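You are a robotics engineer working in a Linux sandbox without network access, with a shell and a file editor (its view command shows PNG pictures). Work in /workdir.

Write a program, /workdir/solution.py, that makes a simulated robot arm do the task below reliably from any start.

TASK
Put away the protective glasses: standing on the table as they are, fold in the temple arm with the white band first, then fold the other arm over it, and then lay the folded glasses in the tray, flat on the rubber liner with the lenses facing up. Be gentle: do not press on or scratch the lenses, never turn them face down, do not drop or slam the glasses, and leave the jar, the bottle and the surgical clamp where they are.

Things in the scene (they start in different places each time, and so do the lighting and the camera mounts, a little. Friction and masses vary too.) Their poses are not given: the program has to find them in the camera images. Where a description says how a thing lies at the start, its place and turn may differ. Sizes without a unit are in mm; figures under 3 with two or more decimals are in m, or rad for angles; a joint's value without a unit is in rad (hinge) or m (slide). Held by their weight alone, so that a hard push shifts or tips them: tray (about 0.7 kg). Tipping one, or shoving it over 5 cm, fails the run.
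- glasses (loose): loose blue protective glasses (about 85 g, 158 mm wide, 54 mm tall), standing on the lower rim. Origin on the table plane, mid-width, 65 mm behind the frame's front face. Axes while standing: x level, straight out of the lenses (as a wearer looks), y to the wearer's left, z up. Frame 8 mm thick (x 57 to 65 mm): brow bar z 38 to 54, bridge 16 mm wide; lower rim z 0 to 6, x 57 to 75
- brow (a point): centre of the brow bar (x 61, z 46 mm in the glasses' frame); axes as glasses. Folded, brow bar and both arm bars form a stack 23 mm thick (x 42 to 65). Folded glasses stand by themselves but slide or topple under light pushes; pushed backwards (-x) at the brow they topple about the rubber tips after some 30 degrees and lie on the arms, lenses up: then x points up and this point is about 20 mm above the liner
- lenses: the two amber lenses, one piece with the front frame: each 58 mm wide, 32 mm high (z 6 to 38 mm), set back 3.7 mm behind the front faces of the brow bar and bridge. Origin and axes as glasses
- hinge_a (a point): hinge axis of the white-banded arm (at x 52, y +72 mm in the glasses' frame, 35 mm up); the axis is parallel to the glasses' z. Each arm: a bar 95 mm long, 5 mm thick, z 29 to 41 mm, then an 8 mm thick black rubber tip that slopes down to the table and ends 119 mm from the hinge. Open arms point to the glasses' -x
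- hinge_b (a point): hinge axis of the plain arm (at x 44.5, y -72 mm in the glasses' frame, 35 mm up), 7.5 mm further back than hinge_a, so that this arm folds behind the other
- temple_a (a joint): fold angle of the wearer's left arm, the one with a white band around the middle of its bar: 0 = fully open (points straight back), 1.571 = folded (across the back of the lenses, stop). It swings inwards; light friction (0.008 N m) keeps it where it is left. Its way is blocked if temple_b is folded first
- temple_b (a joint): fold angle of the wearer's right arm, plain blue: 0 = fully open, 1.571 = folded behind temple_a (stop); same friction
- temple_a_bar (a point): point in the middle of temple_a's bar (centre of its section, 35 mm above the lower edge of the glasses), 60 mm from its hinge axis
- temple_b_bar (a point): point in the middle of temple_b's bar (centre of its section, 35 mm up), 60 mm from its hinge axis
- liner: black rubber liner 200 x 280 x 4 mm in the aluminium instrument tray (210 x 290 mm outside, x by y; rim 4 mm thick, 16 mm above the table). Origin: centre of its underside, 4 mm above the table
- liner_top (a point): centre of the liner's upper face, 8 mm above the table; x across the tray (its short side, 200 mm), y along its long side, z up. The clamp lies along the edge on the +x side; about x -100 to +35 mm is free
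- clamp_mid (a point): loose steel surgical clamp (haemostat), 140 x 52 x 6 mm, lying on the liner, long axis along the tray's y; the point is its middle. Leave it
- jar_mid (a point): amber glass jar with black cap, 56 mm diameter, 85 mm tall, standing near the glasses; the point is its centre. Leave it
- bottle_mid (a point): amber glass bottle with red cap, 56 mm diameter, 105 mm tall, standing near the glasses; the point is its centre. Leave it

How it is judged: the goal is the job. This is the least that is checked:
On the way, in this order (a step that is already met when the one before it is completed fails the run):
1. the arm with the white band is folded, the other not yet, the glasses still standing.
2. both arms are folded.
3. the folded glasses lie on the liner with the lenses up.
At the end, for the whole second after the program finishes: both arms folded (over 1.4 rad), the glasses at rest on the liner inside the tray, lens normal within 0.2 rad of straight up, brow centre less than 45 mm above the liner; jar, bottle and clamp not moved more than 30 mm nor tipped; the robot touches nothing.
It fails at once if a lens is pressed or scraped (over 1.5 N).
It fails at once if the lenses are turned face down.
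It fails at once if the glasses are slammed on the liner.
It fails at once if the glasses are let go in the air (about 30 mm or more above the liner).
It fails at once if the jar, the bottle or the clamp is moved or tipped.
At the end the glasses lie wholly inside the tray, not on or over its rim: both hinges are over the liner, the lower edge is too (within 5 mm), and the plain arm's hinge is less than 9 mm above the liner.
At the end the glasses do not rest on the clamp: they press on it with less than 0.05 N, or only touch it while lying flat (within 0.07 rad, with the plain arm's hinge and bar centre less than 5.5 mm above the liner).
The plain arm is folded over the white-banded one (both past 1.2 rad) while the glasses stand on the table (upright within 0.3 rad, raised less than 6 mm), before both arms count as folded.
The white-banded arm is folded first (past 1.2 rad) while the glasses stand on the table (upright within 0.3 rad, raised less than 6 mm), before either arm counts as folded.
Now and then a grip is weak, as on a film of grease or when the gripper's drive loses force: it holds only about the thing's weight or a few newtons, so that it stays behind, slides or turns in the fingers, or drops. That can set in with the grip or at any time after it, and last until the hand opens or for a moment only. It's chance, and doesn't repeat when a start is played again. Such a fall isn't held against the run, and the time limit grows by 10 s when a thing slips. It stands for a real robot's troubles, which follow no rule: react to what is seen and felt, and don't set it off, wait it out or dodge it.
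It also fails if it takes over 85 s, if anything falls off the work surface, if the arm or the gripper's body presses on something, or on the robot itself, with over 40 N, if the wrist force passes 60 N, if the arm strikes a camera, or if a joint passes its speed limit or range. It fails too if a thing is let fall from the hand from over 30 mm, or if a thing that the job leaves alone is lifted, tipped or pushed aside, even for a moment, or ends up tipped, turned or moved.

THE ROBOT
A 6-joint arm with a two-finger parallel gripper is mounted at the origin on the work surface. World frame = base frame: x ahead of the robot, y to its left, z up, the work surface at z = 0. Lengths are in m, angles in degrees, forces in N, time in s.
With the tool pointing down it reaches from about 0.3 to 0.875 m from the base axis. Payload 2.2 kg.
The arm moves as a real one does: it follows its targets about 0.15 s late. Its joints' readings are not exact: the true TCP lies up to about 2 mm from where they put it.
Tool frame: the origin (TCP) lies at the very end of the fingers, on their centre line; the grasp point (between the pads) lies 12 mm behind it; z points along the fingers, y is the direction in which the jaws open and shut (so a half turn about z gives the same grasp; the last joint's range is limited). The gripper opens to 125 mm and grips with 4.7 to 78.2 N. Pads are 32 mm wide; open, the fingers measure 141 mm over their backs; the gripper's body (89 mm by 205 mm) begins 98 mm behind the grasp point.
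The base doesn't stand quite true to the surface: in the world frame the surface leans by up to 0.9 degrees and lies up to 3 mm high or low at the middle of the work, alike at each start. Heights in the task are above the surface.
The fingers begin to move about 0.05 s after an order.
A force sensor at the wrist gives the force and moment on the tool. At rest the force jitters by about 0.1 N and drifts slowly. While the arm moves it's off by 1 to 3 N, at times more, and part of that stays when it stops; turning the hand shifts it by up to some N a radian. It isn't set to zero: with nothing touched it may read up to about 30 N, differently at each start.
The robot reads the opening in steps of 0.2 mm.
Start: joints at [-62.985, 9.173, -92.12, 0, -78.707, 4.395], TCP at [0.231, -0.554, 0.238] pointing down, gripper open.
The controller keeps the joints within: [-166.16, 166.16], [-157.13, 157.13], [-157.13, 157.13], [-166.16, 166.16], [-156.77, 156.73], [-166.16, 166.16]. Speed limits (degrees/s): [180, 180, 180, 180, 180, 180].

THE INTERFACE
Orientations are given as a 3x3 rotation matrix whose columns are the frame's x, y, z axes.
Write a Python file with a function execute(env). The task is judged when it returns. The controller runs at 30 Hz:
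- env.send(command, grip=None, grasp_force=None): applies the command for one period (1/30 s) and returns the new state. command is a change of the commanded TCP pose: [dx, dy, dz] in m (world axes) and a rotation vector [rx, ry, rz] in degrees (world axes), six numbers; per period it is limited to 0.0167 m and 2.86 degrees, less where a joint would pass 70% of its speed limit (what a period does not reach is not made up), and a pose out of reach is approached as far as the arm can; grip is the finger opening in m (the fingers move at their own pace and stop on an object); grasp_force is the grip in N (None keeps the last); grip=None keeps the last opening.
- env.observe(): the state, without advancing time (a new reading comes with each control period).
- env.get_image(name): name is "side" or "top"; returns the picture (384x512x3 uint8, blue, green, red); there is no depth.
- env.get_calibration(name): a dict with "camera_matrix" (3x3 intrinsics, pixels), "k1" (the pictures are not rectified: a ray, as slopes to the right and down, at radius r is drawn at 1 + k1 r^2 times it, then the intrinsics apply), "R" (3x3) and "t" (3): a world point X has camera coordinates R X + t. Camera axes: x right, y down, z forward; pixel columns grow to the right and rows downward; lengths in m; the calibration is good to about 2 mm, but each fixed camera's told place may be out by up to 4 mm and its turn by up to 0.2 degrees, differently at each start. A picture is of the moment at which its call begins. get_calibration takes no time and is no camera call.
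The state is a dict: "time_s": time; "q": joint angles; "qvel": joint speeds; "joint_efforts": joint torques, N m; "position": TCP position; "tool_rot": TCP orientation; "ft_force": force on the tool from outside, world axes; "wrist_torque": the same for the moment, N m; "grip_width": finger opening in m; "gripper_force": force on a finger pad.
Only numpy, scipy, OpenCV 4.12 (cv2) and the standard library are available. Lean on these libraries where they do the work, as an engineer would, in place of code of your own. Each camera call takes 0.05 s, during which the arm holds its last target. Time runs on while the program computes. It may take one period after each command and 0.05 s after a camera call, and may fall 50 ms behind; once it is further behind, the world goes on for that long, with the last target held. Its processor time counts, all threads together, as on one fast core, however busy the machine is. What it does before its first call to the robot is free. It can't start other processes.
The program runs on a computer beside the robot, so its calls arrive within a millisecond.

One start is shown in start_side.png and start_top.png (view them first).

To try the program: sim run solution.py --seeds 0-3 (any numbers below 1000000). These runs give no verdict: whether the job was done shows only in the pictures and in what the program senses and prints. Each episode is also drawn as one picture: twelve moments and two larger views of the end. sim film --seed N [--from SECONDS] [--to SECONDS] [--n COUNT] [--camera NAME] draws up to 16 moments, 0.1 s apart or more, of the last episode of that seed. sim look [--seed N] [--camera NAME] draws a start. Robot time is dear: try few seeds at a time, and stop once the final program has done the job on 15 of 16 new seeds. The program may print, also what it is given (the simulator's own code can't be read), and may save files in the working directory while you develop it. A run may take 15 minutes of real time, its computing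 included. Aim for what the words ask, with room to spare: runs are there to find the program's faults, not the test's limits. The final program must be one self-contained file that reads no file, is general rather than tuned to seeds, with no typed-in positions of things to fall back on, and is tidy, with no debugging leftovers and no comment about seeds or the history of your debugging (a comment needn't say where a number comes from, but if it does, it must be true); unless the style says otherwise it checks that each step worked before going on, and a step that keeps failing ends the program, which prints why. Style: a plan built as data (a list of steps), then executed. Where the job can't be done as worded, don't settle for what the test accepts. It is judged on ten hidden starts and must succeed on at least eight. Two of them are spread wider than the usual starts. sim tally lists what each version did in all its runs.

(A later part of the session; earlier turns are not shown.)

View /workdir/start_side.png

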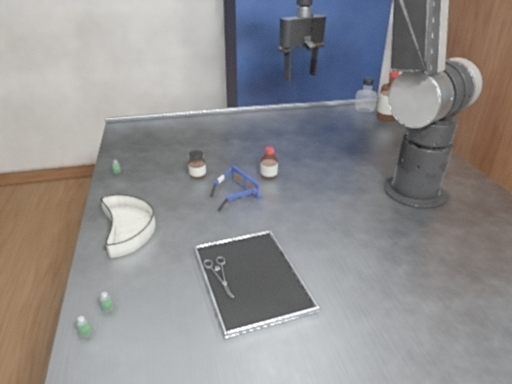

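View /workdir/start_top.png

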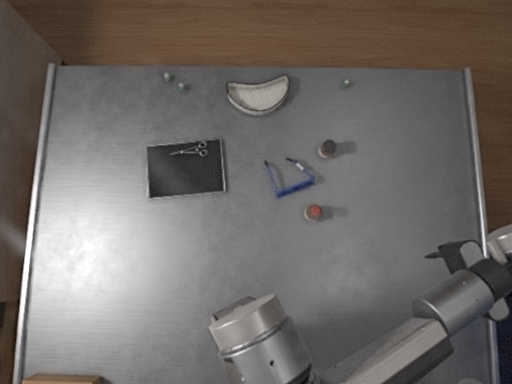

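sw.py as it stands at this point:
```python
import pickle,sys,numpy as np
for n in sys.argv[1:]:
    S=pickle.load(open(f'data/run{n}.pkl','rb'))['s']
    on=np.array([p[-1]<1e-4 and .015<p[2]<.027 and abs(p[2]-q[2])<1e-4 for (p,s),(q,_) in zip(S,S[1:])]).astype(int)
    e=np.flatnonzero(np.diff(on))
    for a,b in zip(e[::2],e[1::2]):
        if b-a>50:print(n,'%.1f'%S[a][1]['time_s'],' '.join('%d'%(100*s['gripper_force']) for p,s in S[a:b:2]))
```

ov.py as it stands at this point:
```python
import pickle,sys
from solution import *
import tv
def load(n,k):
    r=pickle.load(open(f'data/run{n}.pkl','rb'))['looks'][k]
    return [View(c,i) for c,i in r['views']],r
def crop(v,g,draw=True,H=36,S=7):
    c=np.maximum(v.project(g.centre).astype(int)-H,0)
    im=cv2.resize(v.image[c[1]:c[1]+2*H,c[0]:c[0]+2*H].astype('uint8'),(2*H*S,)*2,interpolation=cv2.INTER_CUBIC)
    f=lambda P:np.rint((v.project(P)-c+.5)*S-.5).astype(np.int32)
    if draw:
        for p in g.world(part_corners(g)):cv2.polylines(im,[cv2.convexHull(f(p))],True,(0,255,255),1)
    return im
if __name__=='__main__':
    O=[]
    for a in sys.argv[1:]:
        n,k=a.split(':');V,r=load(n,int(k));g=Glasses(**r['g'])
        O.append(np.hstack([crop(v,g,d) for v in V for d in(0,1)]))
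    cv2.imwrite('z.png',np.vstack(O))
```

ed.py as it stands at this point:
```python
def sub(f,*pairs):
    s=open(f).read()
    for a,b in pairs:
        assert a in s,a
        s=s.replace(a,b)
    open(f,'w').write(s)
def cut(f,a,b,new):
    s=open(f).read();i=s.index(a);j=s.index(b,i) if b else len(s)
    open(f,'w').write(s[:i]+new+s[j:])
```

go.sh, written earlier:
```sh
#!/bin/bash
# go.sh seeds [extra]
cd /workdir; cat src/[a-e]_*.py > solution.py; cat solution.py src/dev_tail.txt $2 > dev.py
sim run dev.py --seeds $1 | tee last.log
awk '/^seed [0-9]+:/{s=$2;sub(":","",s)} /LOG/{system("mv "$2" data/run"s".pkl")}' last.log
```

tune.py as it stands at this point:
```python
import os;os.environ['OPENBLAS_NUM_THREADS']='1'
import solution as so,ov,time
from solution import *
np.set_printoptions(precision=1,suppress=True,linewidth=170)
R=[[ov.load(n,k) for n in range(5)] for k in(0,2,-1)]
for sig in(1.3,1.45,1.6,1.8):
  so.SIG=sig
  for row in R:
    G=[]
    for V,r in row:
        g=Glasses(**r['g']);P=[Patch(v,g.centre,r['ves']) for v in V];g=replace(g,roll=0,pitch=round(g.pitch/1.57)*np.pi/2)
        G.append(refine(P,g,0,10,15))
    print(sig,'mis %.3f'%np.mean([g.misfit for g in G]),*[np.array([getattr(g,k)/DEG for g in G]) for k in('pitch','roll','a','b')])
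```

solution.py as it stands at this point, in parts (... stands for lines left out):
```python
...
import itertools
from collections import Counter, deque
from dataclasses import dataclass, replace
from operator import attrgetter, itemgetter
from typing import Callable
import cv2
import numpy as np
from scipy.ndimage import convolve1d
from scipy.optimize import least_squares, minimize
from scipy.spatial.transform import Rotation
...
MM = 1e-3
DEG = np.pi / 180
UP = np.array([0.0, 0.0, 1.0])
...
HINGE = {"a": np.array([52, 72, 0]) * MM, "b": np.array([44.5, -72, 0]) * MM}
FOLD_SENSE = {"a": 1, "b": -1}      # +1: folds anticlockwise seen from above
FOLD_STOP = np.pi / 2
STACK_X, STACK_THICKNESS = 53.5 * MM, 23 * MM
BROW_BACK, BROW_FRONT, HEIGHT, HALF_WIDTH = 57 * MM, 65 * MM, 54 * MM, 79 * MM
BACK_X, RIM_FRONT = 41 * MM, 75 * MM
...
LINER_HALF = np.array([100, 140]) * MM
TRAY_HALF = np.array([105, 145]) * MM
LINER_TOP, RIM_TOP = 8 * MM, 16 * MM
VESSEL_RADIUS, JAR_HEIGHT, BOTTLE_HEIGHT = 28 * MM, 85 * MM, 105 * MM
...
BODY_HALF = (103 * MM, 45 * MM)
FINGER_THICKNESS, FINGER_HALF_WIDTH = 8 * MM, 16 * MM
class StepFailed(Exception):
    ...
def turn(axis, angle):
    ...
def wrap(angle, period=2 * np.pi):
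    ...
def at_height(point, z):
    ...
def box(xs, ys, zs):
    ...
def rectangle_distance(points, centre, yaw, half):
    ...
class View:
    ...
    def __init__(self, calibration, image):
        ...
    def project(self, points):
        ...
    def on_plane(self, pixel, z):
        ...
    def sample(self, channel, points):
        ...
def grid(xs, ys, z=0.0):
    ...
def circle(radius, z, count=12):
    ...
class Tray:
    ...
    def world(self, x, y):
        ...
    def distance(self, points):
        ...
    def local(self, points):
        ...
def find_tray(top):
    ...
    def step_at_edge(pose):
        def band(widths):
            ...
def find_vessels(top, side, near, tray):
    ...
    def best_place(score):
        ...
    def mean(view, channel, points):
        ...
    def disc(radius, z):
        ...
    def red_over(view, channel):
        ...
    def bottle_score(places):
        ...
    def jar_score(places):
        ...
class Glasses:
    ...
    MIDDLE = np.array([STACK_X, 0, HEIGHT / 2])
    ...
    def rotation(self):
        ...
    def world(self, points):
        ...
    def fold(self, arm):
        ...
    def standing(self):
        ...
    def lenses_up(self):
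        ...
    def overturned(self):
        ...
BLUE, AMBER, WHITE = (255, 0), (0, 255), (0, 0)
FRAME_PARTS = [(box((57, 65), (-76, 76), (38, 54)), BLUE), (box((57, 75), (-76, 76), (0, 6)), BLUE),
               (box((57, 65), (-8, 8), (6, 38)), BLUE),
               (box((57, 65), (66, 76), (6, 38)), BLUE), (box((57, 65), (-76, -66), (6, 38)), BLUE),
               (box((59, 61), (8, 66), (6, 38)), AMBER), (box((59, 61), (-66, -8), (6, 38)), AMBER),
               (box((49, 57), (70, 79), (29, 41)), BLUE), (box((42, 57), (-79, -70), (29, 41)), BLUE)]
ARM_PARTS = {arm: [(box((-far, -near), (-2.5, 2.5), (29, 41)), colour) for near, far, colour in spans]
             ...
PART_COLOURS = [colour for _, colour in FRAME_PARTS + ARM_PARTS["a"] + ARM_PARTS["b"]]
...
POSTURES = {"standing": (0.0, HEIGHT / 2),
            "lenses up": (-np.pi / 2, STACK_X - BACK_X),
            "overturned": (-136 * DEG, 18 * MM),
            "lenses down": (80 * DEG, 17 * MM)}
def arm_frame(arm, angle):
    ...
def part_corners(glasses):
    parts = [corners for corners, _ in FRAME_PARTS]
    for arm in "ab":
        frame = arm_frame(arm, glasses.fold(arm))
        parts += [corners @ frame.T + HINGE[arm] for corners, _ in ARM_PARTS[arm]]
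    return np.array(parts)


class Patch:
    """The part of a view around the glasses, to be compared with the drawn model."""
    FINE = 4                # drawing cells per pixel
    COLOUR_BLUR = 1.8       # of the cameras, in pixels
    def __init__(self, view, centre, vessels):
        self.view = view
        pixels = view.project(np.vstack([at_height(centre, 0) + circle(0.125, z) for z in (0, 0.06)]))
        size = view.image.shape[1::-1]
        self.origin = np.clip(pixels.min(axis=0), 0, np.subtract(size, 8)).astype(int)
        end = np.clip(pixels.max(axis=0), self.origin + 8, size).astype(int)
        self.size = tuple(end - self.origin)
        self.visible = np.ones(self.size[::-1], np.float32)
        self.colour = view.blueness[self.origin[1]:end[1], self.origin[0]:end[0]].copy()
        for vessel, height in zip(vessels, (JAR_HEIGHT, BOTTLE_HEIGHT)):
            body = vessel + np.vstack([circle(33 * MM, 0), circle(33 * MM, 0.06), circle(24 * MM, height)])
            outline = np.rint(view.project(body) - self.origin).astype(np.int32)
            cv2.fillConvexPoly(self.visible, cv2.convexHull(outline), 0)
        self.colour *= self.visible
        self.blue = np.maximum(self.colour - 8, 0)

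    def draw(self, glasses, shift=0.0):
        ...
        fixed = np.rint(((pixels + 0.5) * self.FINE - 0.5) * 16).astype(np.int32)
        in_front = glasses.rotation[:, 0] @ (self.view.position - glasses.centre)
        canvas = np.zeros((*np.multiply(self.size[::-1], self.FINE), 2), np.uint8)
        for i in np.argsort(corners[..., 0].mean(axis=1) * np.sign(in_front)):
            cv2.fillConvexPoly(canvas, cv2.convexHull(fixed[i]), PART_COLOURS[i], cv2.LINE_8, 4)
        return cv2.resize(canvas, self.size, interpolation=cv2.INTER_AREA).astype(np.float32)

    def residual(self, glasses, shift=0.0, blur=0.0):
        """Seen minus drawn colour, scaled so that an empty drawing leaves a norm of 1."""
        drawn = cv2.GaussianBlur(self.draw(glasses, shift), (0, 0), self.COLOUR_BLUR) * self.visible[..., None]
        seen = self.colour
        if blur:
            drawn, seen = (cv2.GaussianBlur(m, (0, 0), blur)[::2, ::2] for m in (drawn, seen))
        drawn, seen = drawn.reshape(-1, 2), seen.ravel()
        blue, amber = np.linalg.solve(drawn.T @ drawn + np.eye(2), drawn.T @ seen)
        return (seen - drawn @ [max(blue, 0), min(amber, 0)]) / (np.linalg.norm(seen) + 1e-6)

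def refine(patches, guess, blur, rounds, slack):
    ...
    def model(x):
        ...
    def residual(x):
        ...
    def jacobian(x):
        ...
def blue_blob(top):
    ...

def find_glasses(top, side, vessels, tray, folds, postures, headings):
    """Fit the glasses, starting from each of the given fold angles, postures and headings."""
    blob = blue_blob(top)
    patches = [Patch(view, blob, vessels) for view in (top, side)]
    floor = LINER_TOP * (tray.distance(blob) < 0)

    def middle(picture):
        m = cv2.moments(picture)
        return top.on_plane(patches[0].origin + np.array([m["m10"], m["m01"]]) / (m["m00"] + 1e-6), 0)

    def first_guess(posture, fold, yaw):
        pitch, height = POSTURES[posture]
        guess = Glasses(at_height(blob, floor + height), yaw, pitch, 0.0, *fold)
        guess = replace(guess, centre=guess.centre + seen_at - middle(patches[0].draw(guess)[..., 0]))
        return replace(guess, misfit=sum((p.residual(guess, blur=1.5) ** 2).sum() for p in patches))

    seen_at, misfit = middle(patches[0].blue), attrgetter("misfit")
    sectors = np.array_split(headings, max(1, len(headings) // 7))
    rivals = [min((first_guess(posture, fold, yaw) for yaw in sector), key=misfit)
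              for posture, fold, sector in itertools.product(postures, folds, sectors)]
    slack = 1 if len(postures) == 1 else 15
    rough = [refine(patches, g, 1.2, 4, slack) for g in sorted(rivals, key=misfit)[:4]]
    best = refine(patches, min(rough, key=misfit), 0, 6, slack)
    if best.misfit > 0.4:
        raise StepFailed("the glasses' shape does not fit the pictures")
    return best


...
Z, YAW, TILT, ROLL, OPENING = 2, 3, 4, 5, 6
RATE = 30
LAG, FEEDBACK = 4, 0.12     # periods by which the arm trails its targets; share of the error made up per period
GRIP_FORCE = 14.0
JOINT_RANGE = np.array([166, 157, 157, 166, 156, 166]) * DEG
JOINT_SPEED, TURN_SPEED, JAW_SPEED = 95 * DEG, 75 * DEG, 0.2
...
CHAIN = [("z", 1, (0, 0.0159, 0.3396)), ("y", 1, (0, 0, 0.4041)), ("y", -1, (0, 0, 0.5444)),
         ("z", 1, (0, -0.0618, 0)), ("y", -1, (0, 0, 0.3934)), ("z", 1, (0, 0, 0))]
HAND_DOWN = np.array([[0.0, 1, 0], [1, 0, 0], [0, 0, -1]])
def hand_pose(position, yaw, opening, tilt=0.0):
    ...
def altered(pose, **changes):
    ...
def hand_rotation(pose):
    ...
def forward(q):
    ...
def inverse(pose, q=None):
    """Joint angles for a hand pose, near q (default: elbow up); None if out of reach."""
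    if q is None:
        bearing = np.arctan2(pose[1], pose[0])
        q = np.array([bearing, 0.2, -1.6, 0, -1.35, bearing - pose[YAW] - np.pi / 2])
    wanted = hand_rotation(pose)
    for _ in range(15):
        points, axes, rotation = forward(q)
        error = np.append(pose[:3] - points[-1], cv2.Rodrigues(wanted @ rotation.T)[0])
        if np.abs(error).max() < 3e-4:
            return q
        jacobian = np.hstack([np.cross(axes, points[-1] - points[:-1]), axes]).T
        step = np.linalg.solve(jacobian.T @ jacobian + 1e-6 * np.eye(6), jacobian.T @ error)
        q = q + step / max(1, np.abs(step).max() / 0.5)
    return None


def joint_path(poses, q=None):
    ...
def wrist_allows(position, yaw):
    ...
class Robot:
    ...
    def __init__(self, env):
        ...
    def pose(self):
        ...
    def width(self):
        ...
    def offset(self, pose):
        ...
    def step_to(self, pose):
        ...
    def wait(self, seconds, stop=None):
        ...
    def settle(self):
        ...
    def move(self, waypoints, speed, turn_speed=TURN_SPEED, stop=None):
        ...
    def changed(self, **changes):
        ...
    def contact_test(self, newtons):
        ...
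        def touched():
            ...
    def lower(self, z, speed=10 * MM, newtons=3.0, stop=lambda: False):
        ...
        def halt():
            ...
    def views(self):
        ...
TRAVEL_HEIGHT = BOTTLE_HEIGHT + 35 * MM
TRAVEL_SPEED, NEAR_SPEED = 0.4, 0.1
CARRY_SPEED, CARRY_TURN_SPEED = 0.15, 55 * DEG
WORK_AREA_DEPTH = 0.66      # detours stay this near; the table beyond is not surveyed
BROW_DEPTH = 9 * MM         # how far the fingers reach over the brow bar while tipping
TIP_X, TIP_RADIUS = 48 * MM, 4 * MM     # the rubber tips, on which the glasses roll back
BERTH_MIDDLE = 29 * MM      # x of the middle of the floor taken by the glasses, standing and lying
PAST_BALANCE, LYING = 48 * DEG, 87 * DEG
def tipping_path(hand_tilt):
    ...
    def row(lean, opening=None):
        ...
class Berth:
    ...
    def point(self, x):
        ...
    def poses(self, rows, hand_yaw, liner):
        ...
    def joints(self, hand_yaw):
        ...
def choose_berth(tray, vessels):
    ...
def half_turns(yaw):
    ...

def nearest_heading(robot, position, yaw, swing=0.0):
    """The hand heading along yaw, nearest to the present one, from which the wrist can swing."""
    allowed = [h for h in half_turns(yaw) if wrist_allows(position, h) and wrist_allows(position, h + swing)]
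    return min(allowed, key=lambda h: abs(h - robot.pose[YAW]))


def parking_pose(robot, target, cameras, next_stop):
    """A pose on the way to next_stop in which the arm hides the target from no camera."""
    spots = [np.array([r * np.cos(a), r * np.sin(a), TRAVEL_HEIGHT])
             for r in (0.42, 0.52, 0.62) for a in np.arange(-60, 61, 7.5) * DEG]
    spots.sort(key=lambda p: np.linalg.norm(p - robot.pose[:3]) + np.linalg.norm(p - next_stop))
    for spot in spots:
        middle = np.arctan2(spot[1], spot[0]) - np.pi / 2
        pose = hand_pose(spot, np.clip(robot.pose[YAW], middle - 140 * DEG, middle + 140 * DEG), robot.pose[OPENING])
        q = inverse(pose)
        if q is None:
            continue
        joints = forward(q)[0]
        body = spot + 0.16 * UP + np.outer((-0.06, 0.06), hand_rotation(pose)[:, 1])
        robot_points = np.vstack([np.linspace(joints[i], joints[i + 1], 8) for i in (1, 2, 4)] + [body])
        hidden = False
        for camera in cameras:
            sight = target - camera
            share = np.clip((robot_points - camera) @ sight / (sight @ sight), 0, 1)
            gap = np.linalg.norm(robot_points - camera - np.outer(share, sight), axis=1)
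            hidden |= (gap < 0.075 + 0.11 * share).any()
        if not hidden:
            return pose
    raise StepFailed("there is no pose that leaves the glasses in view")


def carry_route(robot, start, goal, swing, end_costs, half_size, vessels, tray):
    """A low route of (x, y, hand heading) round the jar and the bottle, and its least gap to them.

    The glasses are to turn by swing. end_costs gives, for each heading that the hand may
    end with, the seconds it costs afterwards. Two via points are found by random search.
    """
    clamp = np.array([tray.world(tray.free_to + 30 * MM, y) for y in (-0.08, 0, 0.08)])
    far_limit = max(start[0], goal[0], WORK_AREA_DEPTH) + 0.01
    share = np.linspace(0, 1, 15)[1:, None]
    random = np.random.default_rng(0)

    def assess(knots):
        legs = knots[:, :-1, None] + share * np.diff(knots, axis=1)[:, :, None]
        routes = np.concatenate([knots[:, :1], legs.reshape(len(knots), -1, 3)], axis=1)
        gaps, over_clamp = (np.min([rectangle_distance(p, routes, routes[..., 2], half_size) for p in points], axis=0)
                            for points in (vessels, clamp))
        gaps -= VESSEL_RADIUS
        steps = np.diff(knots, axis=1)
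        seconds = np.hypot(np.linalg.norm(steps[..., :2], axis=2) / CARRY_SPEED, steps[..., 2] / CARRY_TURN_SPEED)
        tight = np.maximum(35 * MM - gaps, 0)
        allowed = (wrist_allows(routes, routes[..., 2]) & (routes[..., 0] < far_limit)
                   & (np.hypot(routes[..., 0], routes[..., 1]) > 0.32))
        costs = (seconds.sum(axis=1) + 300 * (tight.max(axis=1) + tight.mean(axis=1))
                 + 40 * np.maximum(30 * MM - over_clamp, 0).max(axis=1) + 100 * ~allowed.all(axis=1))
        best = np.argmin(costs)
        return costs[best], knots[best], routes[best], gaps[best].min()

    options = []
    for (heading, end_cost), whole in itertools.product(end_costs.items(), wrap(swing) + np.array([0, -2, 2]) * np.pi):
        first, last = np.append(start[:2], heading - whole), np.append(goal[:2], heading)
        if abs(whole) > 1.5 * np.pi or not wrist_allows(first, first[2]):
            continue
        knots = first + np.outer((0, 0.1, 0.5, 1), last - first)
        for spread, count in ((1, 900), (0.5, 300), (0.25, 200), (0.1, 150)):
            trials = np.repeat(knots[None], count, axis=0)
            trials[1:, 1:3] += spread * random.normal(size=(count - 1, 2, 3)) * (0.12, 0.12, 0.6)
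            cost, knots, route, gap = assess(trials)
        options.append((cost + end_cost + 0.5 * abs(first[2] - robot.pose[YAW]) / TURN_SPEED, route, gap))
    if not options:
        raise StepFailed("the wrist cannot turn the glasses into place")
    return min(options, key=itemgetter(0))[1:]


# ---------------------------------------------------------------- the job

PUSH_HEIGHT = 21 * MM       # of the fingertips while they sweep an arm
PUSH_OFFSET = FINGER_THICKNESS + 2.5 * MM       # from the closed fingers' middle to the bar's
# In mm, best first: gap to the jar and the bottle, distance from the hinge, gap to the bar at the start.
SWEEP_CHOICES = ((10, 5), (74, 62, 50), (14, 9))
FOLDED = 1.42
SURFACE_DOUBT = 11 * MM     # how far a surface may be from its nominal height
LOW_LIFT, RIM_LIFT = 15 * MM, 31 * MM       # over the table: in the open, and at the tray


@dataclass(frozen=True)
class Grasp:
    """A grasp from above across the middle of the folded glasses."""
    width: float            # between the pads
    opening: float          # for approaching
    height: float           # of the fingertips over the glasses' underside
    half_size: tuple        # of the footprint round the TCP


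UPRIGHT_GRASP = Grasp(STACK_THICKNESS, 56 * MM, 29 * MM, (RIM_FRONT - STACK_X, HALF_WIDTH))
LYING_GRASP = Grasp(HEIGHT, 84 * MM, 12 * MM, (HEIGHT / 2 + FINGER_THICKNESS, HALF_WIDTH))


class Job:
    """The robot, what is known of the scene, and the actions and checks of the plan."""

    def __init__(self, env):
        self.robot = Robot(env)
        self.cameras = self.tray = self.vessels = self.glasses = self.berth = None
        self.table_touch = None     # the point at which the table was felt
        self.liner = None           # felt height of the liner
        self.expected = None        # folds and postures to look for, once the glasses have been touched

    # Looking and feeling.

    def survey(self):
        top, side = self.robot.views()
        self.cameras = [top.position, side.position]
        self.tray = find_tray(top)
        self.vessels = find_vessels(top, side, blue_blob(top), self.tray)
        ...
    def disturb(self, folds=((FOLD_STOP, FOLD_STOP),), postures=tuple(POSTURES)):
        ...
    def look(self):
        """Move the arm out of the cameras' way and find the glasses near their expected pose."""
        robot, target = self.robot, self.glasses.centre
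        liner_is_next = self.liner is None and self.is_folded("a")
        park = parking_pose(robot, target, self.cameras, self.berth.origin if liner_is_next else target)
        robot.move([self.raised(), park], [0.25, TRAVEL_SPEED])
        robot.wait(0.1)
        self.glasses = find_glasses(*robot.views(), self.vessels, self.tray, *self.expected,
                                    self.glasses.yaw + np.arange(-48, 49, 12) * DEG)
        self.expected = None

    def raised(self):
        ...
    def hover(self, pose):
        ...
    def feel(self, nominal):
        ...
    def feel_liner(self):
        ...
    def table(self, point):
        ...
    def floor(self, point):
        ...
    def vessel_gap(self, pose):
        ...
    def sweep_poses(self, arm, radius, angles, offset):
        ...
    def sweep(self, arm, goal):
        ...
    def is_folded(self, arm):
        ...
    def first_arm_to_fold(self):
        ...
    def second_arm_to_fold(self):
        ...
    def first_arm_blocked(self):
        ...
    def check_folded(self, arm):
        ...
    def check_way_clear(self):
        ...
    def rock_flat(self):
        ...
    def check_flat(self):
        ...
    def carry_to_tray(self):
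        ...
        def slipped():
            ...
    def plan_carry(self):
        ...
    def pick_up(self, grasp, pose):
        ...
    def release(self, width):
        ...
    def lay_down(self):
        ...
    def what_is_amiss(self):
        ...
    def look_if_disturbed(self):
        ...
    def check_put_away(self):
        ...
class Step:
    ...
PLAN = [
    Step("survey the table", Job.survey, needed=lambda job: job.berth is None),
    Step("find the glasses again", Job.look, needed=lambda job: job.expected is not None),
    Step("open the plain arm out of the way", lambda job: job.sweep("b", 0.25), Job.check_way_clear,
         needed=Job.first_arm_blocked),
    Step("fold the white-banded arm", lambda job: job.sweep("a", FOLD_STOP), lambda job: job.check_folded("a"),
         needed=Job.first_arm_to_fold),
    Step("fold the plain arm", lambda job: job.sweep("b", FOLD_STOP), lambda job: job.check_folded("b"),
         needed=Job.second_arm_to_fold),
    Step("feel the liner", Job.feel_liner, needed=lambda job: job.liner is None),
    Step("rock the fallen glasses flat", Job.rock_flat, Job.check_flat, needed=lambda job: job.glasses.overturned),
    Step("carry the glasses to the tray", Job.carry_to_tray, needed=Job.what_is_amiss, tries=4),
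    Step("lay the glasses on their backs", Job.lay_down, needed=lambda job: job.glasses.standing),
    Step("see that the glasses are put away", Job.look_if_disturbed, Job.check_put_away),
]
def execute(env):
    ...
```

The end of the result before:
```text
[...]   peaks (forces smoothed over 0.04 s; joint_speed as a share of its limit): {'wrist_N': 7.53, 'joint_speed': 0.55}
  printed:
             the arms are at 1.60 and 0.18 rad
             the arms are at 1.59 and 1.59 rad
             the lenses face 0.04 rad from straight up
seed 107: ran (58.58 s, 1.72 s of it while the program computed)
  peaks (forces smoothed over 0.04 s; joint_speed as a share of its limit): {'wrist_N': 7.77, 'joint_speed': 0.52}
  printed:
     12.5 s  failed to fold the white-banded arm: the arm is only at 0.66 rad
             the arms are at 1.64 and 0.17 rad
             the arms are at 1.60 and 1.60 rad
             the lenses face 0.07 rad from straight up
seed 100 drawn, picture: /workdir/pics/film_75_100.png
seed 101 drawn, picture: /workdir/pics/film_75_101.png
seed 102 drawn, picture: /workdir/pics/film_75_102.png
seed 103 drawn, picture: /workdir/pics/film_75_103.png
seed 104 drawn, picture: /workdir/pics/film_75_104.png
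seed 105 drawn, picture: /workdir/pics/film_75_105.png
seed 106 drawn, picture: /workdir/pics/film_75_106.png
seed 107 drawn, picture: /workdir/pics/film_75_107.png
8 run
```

```bash
cd /workdir; grep -A14 "^seed 107: " f1.log; sim film --seed 107 --from 4.5 --to 12.5 --n 16 --camera side
```

View /workdir/pics/film_75_107.png

```text
seed 107: ran (58.58 s, 1.72 s of it while the program computed)
  peaks (forces smoothed over 0.04 s; joint_speed as a share of its limit): {'wrist_N': 7.77, 'joint_speed': 0.52}
  printed:
      0.8 s  done: survey the table
     12.5 s  failed to fold the white-banded arm: the arm is only at 0.66 rad
             the arms are at 1.64 and 0.17 rad
     20.6 s  done: fold the white-banded arm
             the arms are at 1.60 and 1.60 rad
     29.8 s  done: fold the plain arm
     33.4 s  done: feel the liner
     47.8 s  done: carry the glasses to the tray
     55.5 s  done: lay the glasses on their backs
             the lenses face 0.07 rad from straight up
     57.3 s  done: see that the glasses are put away
seed 100 drawn, picture: /workdir/pics/film_75_100.png
picture: /workdir/pics/part_2_107.png
```

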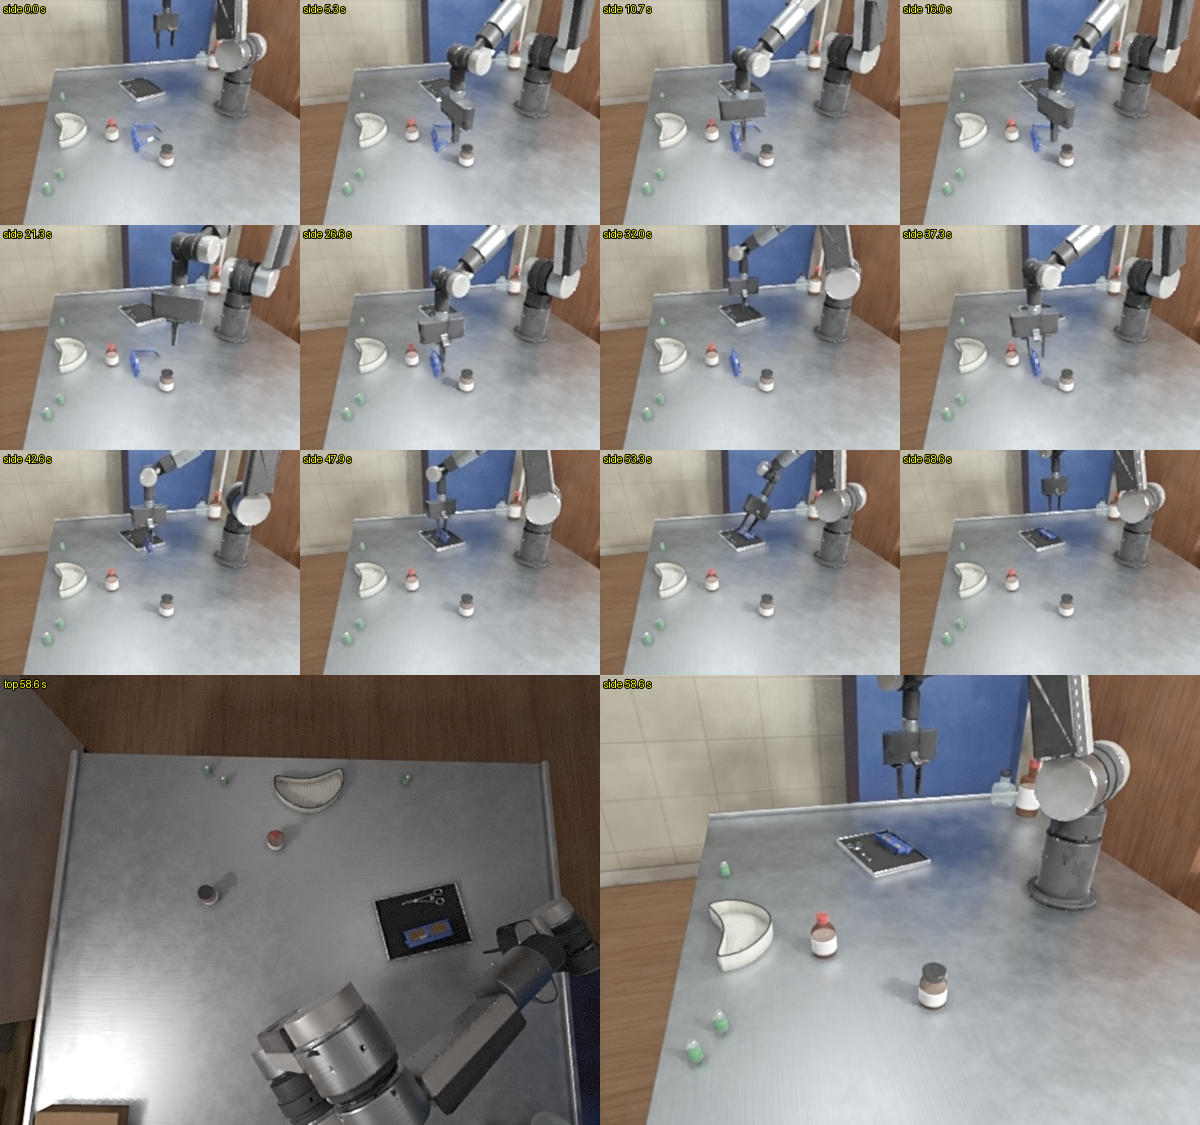

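View /workdir/pics/part_2_107.png

```bash
cd /workdir; echo -e "\nPLAN=PLAN[:4]\nPLAN[3]=replace(PLAN[3],tries=1)" > src/tH.txt; ./go.sh 107 src/tH.txt; python3 sw.py 107; python3 ov.py 107:0 107:1
```

View /workdir/z.png

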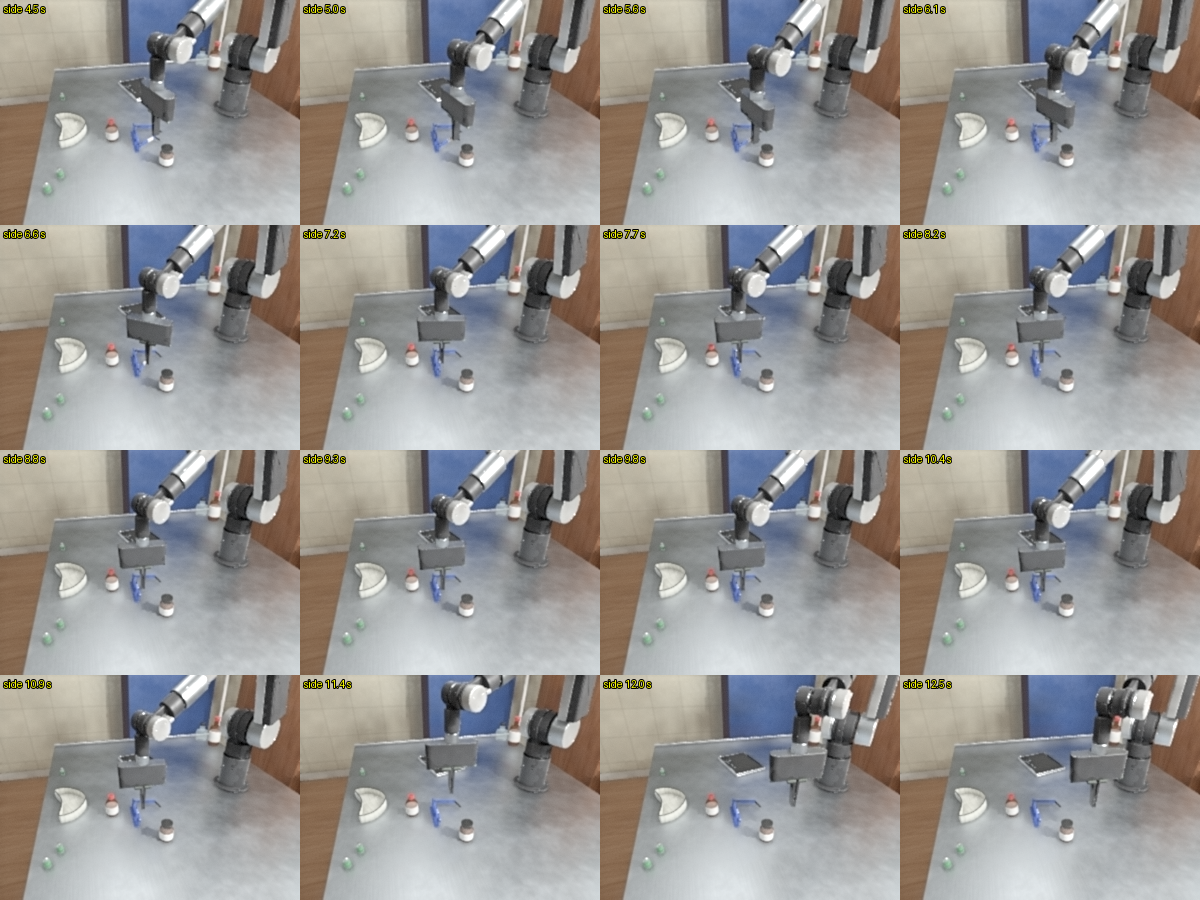

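```text
seed 107: ran (13.77 s, 0.91 s of it while the program computed)
  peaks (forces smoothed over 0.04 s; joint_speed as a share of its limit): {'wrist_N': 7.77, 'joint_speed': 0.31}
  printed:
       see [599.6 155.5  21.4] ypr [-4.3  0.1  0. ] ab 0.55 0.18 mis 0.04 tray [278. 491.] ves [-100.  156.  110.  -38.]
      0.8 s  done: survey the table
       touch t=10.4 [574. 155.] -0.5 aim -11.0
       see [604.8 184.8  36. ] ypr [-2.9 -0.3  0.5] ab 1.64 0.04 mis 0.38 tray [291. 518.] ves [-100.  128.  105.  -70.]
             the arms are at 1.64 and 0.04 rad
     12.5 s  done: fold the white-banded arm
    LOG /workdir/data/r1799222737_30153.pkl
seed 107 drawn, picture: /workdir/pics/film_76_107.png
1 run
107 5.3 0 0 0 0 0 0 0 0 0 0 7 8 8 9 10 9 7 7 7 8 9 9 8 8 8 7 6 5 5 5 5 4 4 4 4 10 10 10 10 5 5 0 0 0 0 0 0
```

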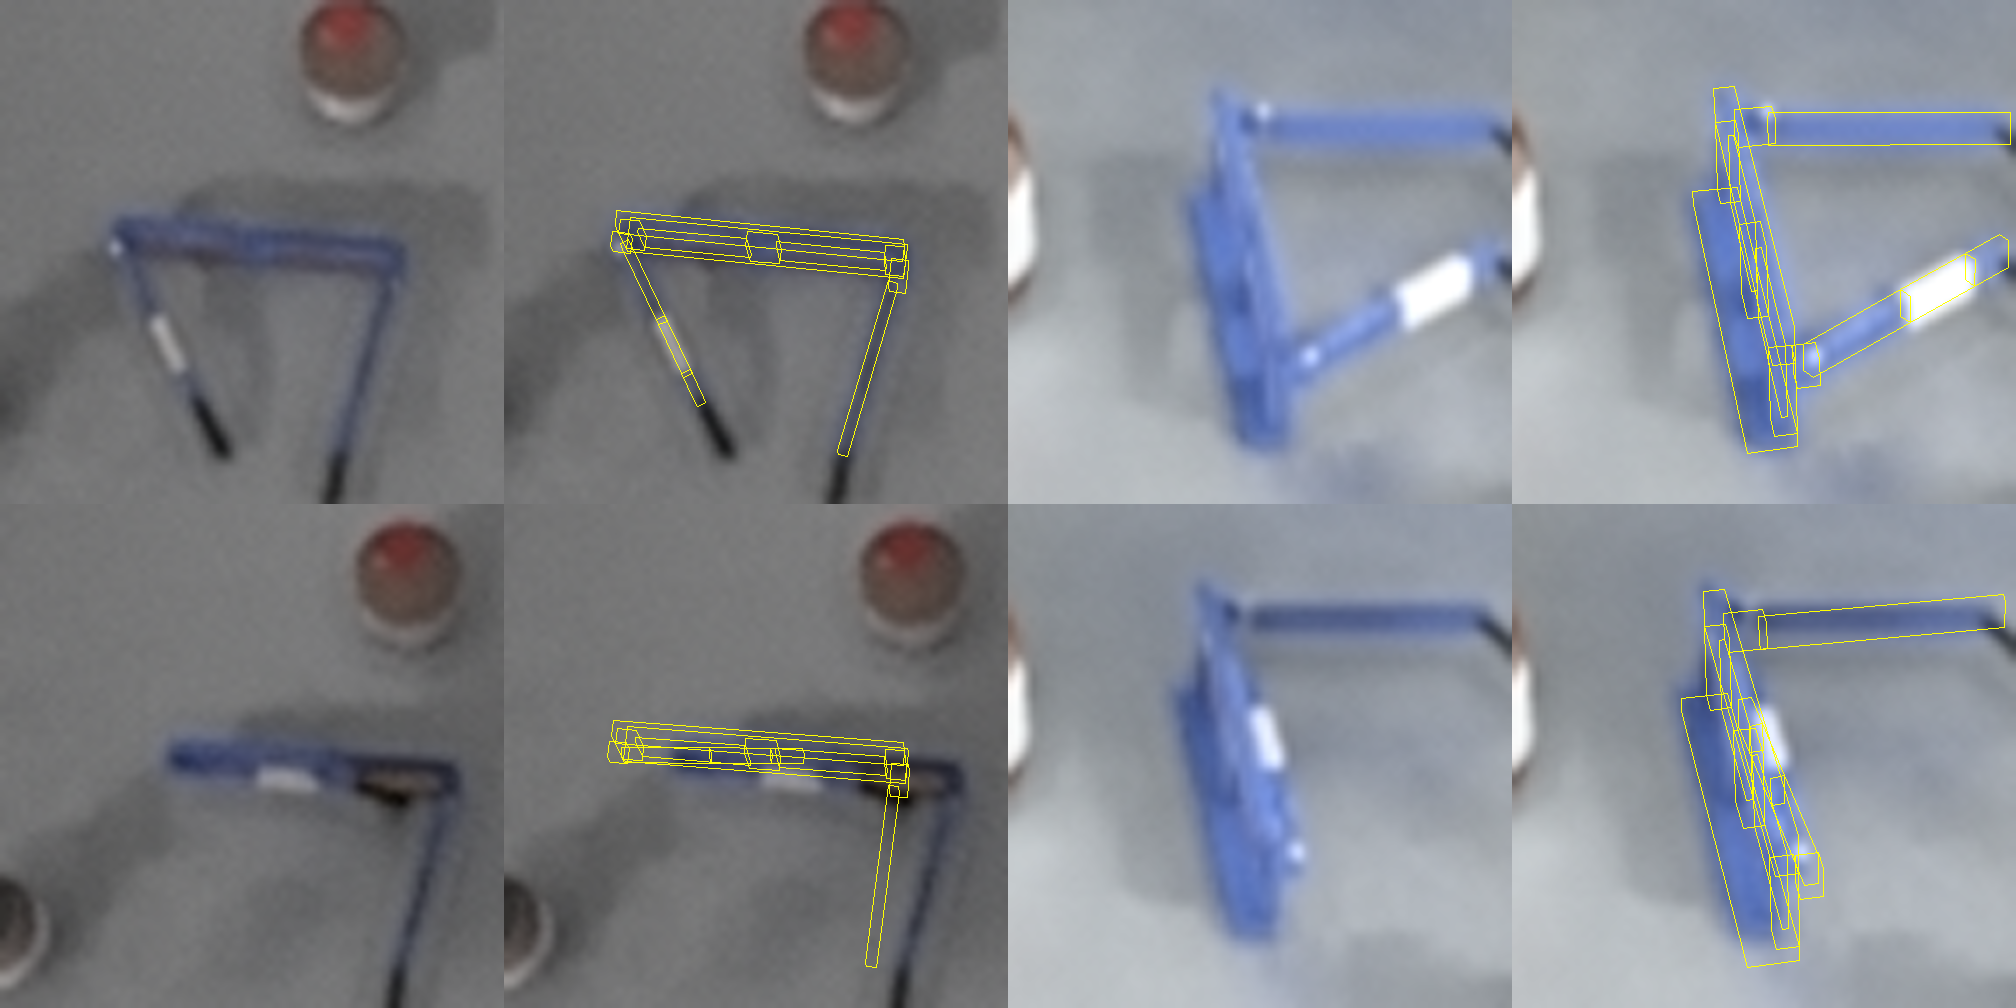

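```bash
cd /workdir; cp solution.py old.py; python3 - <<'E'
from ed import *
cut('src/b_vision.py','    def middle(picture):','    sectors =','''    def first_guess(posture, fold, yaw):
        pitch, height = POSTURES[posture]
        guess = Glasses(at_height(blob, floor + height), yaw, pitch, 0.0, *fold)
        pixel = top.project(guess.centre) + patches[0].best_shift(guess)
        guess = replace(guess, centre=top.on_plane(pixel, guess.centre[2]))
        return replace(guess, misfit=sum((p.residual(guess, blur=1.5) ** 2).sum() for p in patches))

    misfit = attrgetter("misfit")
''')
sub('src/b_vision.py',("        self.blue = np.maximum(self.colour - 8, 0)\n","        # The root evens out the parts that lie in shadow and those in the light.\n        self.search_area = np.pad(np.sqrt(np.maximum(self.colour - 4, 0)), self.SEARCH)\n"),
("    COLOUR_BLUR","    SEARCH = 14             # pixels by which a first guess may be out\n    COLOUR_BLUR"),
("    def residual(self, glasses, shift",'''    def best_shift(self, glasses):
        """The shift in pixels at which the drawn model overlaps the most blue."""
        overlap = cv2.matchTemplate(self.search_area, self.draw(glasses)[..., 0], cv2.TM_CCORR)
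        return np.subtract(cv2.minMaxLoc(overlap)[3], self.SEARCH)

    def residual(self, glasses, shift'''),
("    if best.misfit > 0.4:","    if best.misfit > 0.27:"),
("circle(0.125, z)","circle(0.135, z)"))
sub('src/d_plan.py',("cameras, next_stop):","cameras, next_stop, avoid):"),
("hides the target from no camera.\"\"\"","hides the target from no camera,\n    away from the places in avoid.\"\"\""),
("        if q is None:\n            continue","        if q is None or any(np.linalg.norm(spot - place) < 0.2 for place in avoid):\n            continue"))
sub('src/e_job.py',('''target, self.cameras, self.berth.origin if liner_is_next else target)
''','''target, self.cameras, self.berth.origin if liner_is_next else target,
                            self.bad_lookouts)
        self.bad_lookouts.append(park[:3])
'''),("        self.expected = None\n\n","        self.expected, self.bad_lookouts = None, []\n\n"),
("\n    # Looking and feeling.","        self.bad_lookouts = []      # where the hand was, casting its shadow, in looks that have just failed\n\n    # Looking and feeling."))
E
cat src/[a-e]_*.py > solution.py; cat > sh.py <<'E'
import os;os.environ['OPENBLAS_NUM_THREADS']='1'
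import pickle,glob,sys,time,importlib,numpy as np,cv2
from multiprocessing import Pool
def job(a):
    mod,f=a;so=importlib.import_module(mod);out=[];rng=np.random.default_rng(0)
    for k,r in enumerate(pickle.load(open(f,'rb'))['looks']):
        tray=so.Tray(**r['tray']);args=list(r['args'])
        if len(args[1])>1:args[1]=tuple(so.POSTURES)
        def run(ims):
            try:return so.find_glasses(*[so.View(c,i) for (c,_),i in zip(r['views'],ims)],r['ves'],tray,*args)
            except so.StepFailed:return None
        g0=run([i for c,i in r['views']]);ref=so.Glasses(**r['g'])
        def err(g,h):return [np.nan]*5 if g is None or h is None else [np.linalg.norm((g.centre-h.centre)[:2])*1e3,abs(so.wrap(g.yaw-h.yaw))/so.DEG,abs(g.pitch-h.pitch)/so.DEG,max(abs(g.a-h.a),abs(g.b-h.b))*g.standing,g.misfit]
        out.append((f[5:-4],k,'plain',err(g0,ref)))
        for t in range(2):
            th=rng.uniform(0,6.28);n=np.array([np.cos(th),np.sin(th),0]);d=rng.uniform(-.04,.04);ims=[]
            for c,i in r['views']:
                v=so.View(c,i);u,w=np.meshgrid(np.arange(512),np.arange(384));D=np.dstack([(u-v.K[0,2])/v.K[0,0],(w-v.K[1,2])/v.K[0,0],np.ones(u.shape)])@v.R
                P=v.position+D*((.03-v.position[2])/D[...,2:]);m=1-.5/(1+np.exp(np.clip(-((P-ref.centre)@n-d)/.004,-30,30)));ims.append(i*m[...,None])
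            out.append((f[5:-4],k,'shadow',err(run(ims),g0)))
    return out
if __name__=='__main__':
  np.set_printoptions(precision=2,suppress=True)
  for mod in sys.argv[1:]:
    R=sum(Pool(4).map(job,[(mod,f) for f in sorted(glob.glob('data/run*.pkl'))]),[])
    for kind in('plain','shadow'):
        E=np.array([r[3] for r in R if r[2]==kind]);print(mod,kind,len(E),'rejected',np.isnan(E[:,0]).sum(),'p50/95/max',np.nanpercentile(E,[50,95,100],axis=0).round(2).tolist())
    for r in R:
        e=r[3]
        if not(e[0]<6 and e[1]<4 and e[2]<9 and e[3]<.13):print('  ',r[:3],np.array(e))
E
python3 sh.py old solution
```

```text
old plain 84 rejected 0 p50/95/max [[0.22, 0.11, 0.11, 0.0, 0.06], [1.94, 0.48, 1.29, 0.02, 0.14], [31.4, 1.33, 9.4, 1.02, 0.27]]
old shadow 168 rejected 18 p50/95/max [[0.91, 0.4, 0.2, 0.01, 0.13], [2.66, 1.4, 2.37, 0.58, 0.24], [23.13, 176.65, 7.23, 1.0, 0.39]]
   ('run0', 0, 'shadow') [1.81 0.44 0.35 0.75 0.19]
   ('run0', 1, 'shadow') [1.43 0.42 0.03 0.35 0.21]
   ('run1', 0, 'shadow') [nan nan nan nan nan]
   ('run1', 0, 'shadow') [0.9  0.5  0.08 0.49 0.21]
   ('run10', 0, 'shadow') [1.61 0.49 0.22 0.62 0.18]
   ('run10', 4, 'shadow') [nan nan nan nan nan]
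   ('run107', 0, 'shadow') [nan nan nan nan nan]
   ('run107', 1, 'plain') [31.4   0.29  0.08  1.02  0.27]
   ('run107', 1, 'shadow') [nan nan nan nan nan]
   ('run107', 1, 'shadow') [nan nan nan nan nan]
   ('run11', 0, 'shadow') [nan nan nan nan nan]
   ('run11', 0, 'shadow') [nan nan nan nan nan]
   ('run13', 4, 'shadow') [nan nan nan nan nan]
   ('run16', 0, 'shadow') [0.94 0.67 0.11 0.57 0.18]
   ('run16', 3, 'shadow') [nan nan nan nan nan]
   ('run16', 3, 'shadow') [nan nan nan nan nan]
   ('run17', 0, 'shadow') [0.71 0.67 0.58 0.76 0.24]
   ('run17', 1, 'shadow') [3.07 1.59 0.48 0.57 0.24]
   ('run19', 0, 'shadow') [ 17.4  176.65   0.23   0.65   0.35]
   ('run19', 0, 'shadow') [0.74 1.07 0.38 0.65 0.21]
   ('run19', 2, 'shadow') [1.09 1.86 0.11 0.47 0.27]
   ('run19', 4, 'shadow') [1.44 1.32 0.02 0.17 0.19]
   ('run25', 0, 'shadow') [1.34 1.1  0.01 0.55 0.19]
   ('run25', 0, 'shadow') [0.37 0.53 0.08 0.63 0.21]
   ('run25', 3, 'shadow') [nan nan nan nan nan]
   ('run25', 3, 'shadow') [nan nan nan nan nan]
   ('run4', 0, 'shadow') [nan nan nan nan nan]
   ('run4', 3, 'plain') [2.74 0.02 9.4  0.   0.08]
   ('run5', 0, 'shadow') [0.31 0.1  0.23 0.28 0.22]
   ('run6', 3, 'shadow') [nan nan nan nan nan]
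   ('run6', 3, 'shadow') [nan nan nan nan nan]
   ('run8', 0, 'shadow') [ 23.13 176.25   0.7    0.59   0.39]
   ('run8', 0, 'shadow') [nan nan nan nan nan]
   ('run8', 3, 'shadow') [nan nan nan nan nan]
   ('run8', 3, 'shadow') [nan nan nan nan nan]
   ('run9', 1, 'shadow') [0.54 2.19 0.68 1.   0.13]
solution plain 84 rejected 0 p50/95/max [[0.23, 0.11, 0.15, 0.01, 0.06], [2.09, 0.58, 1.76, 0.03, 0.13], [29.64, 1.26, 9.61, 0.12, 0.17]]
solution shadow 168 rejected 2 p50/95/max [[0.87, 0.32, 0.21, 0.01, 0.13], [2.48, 1.12, 3.16, 0.06, 0.24], [3.26, 2.04, 17.81, 0.09, 0.25]]
   ('run107', 1, 'plain') [29.64  0.91  0.41  0.12  0.12]
   ('run13', 3, 'shadow') [ 2.55  0.1  17.81  0.    0.22]
   ('run4', 0, 'shadow') [nan nan nan nan nan]
   ('run4', 3, 'plain') [2.79 0.04 9.61 0.   0.08]
   ('run8', 0, 'shadow') [nan nan nan nan nan]
```

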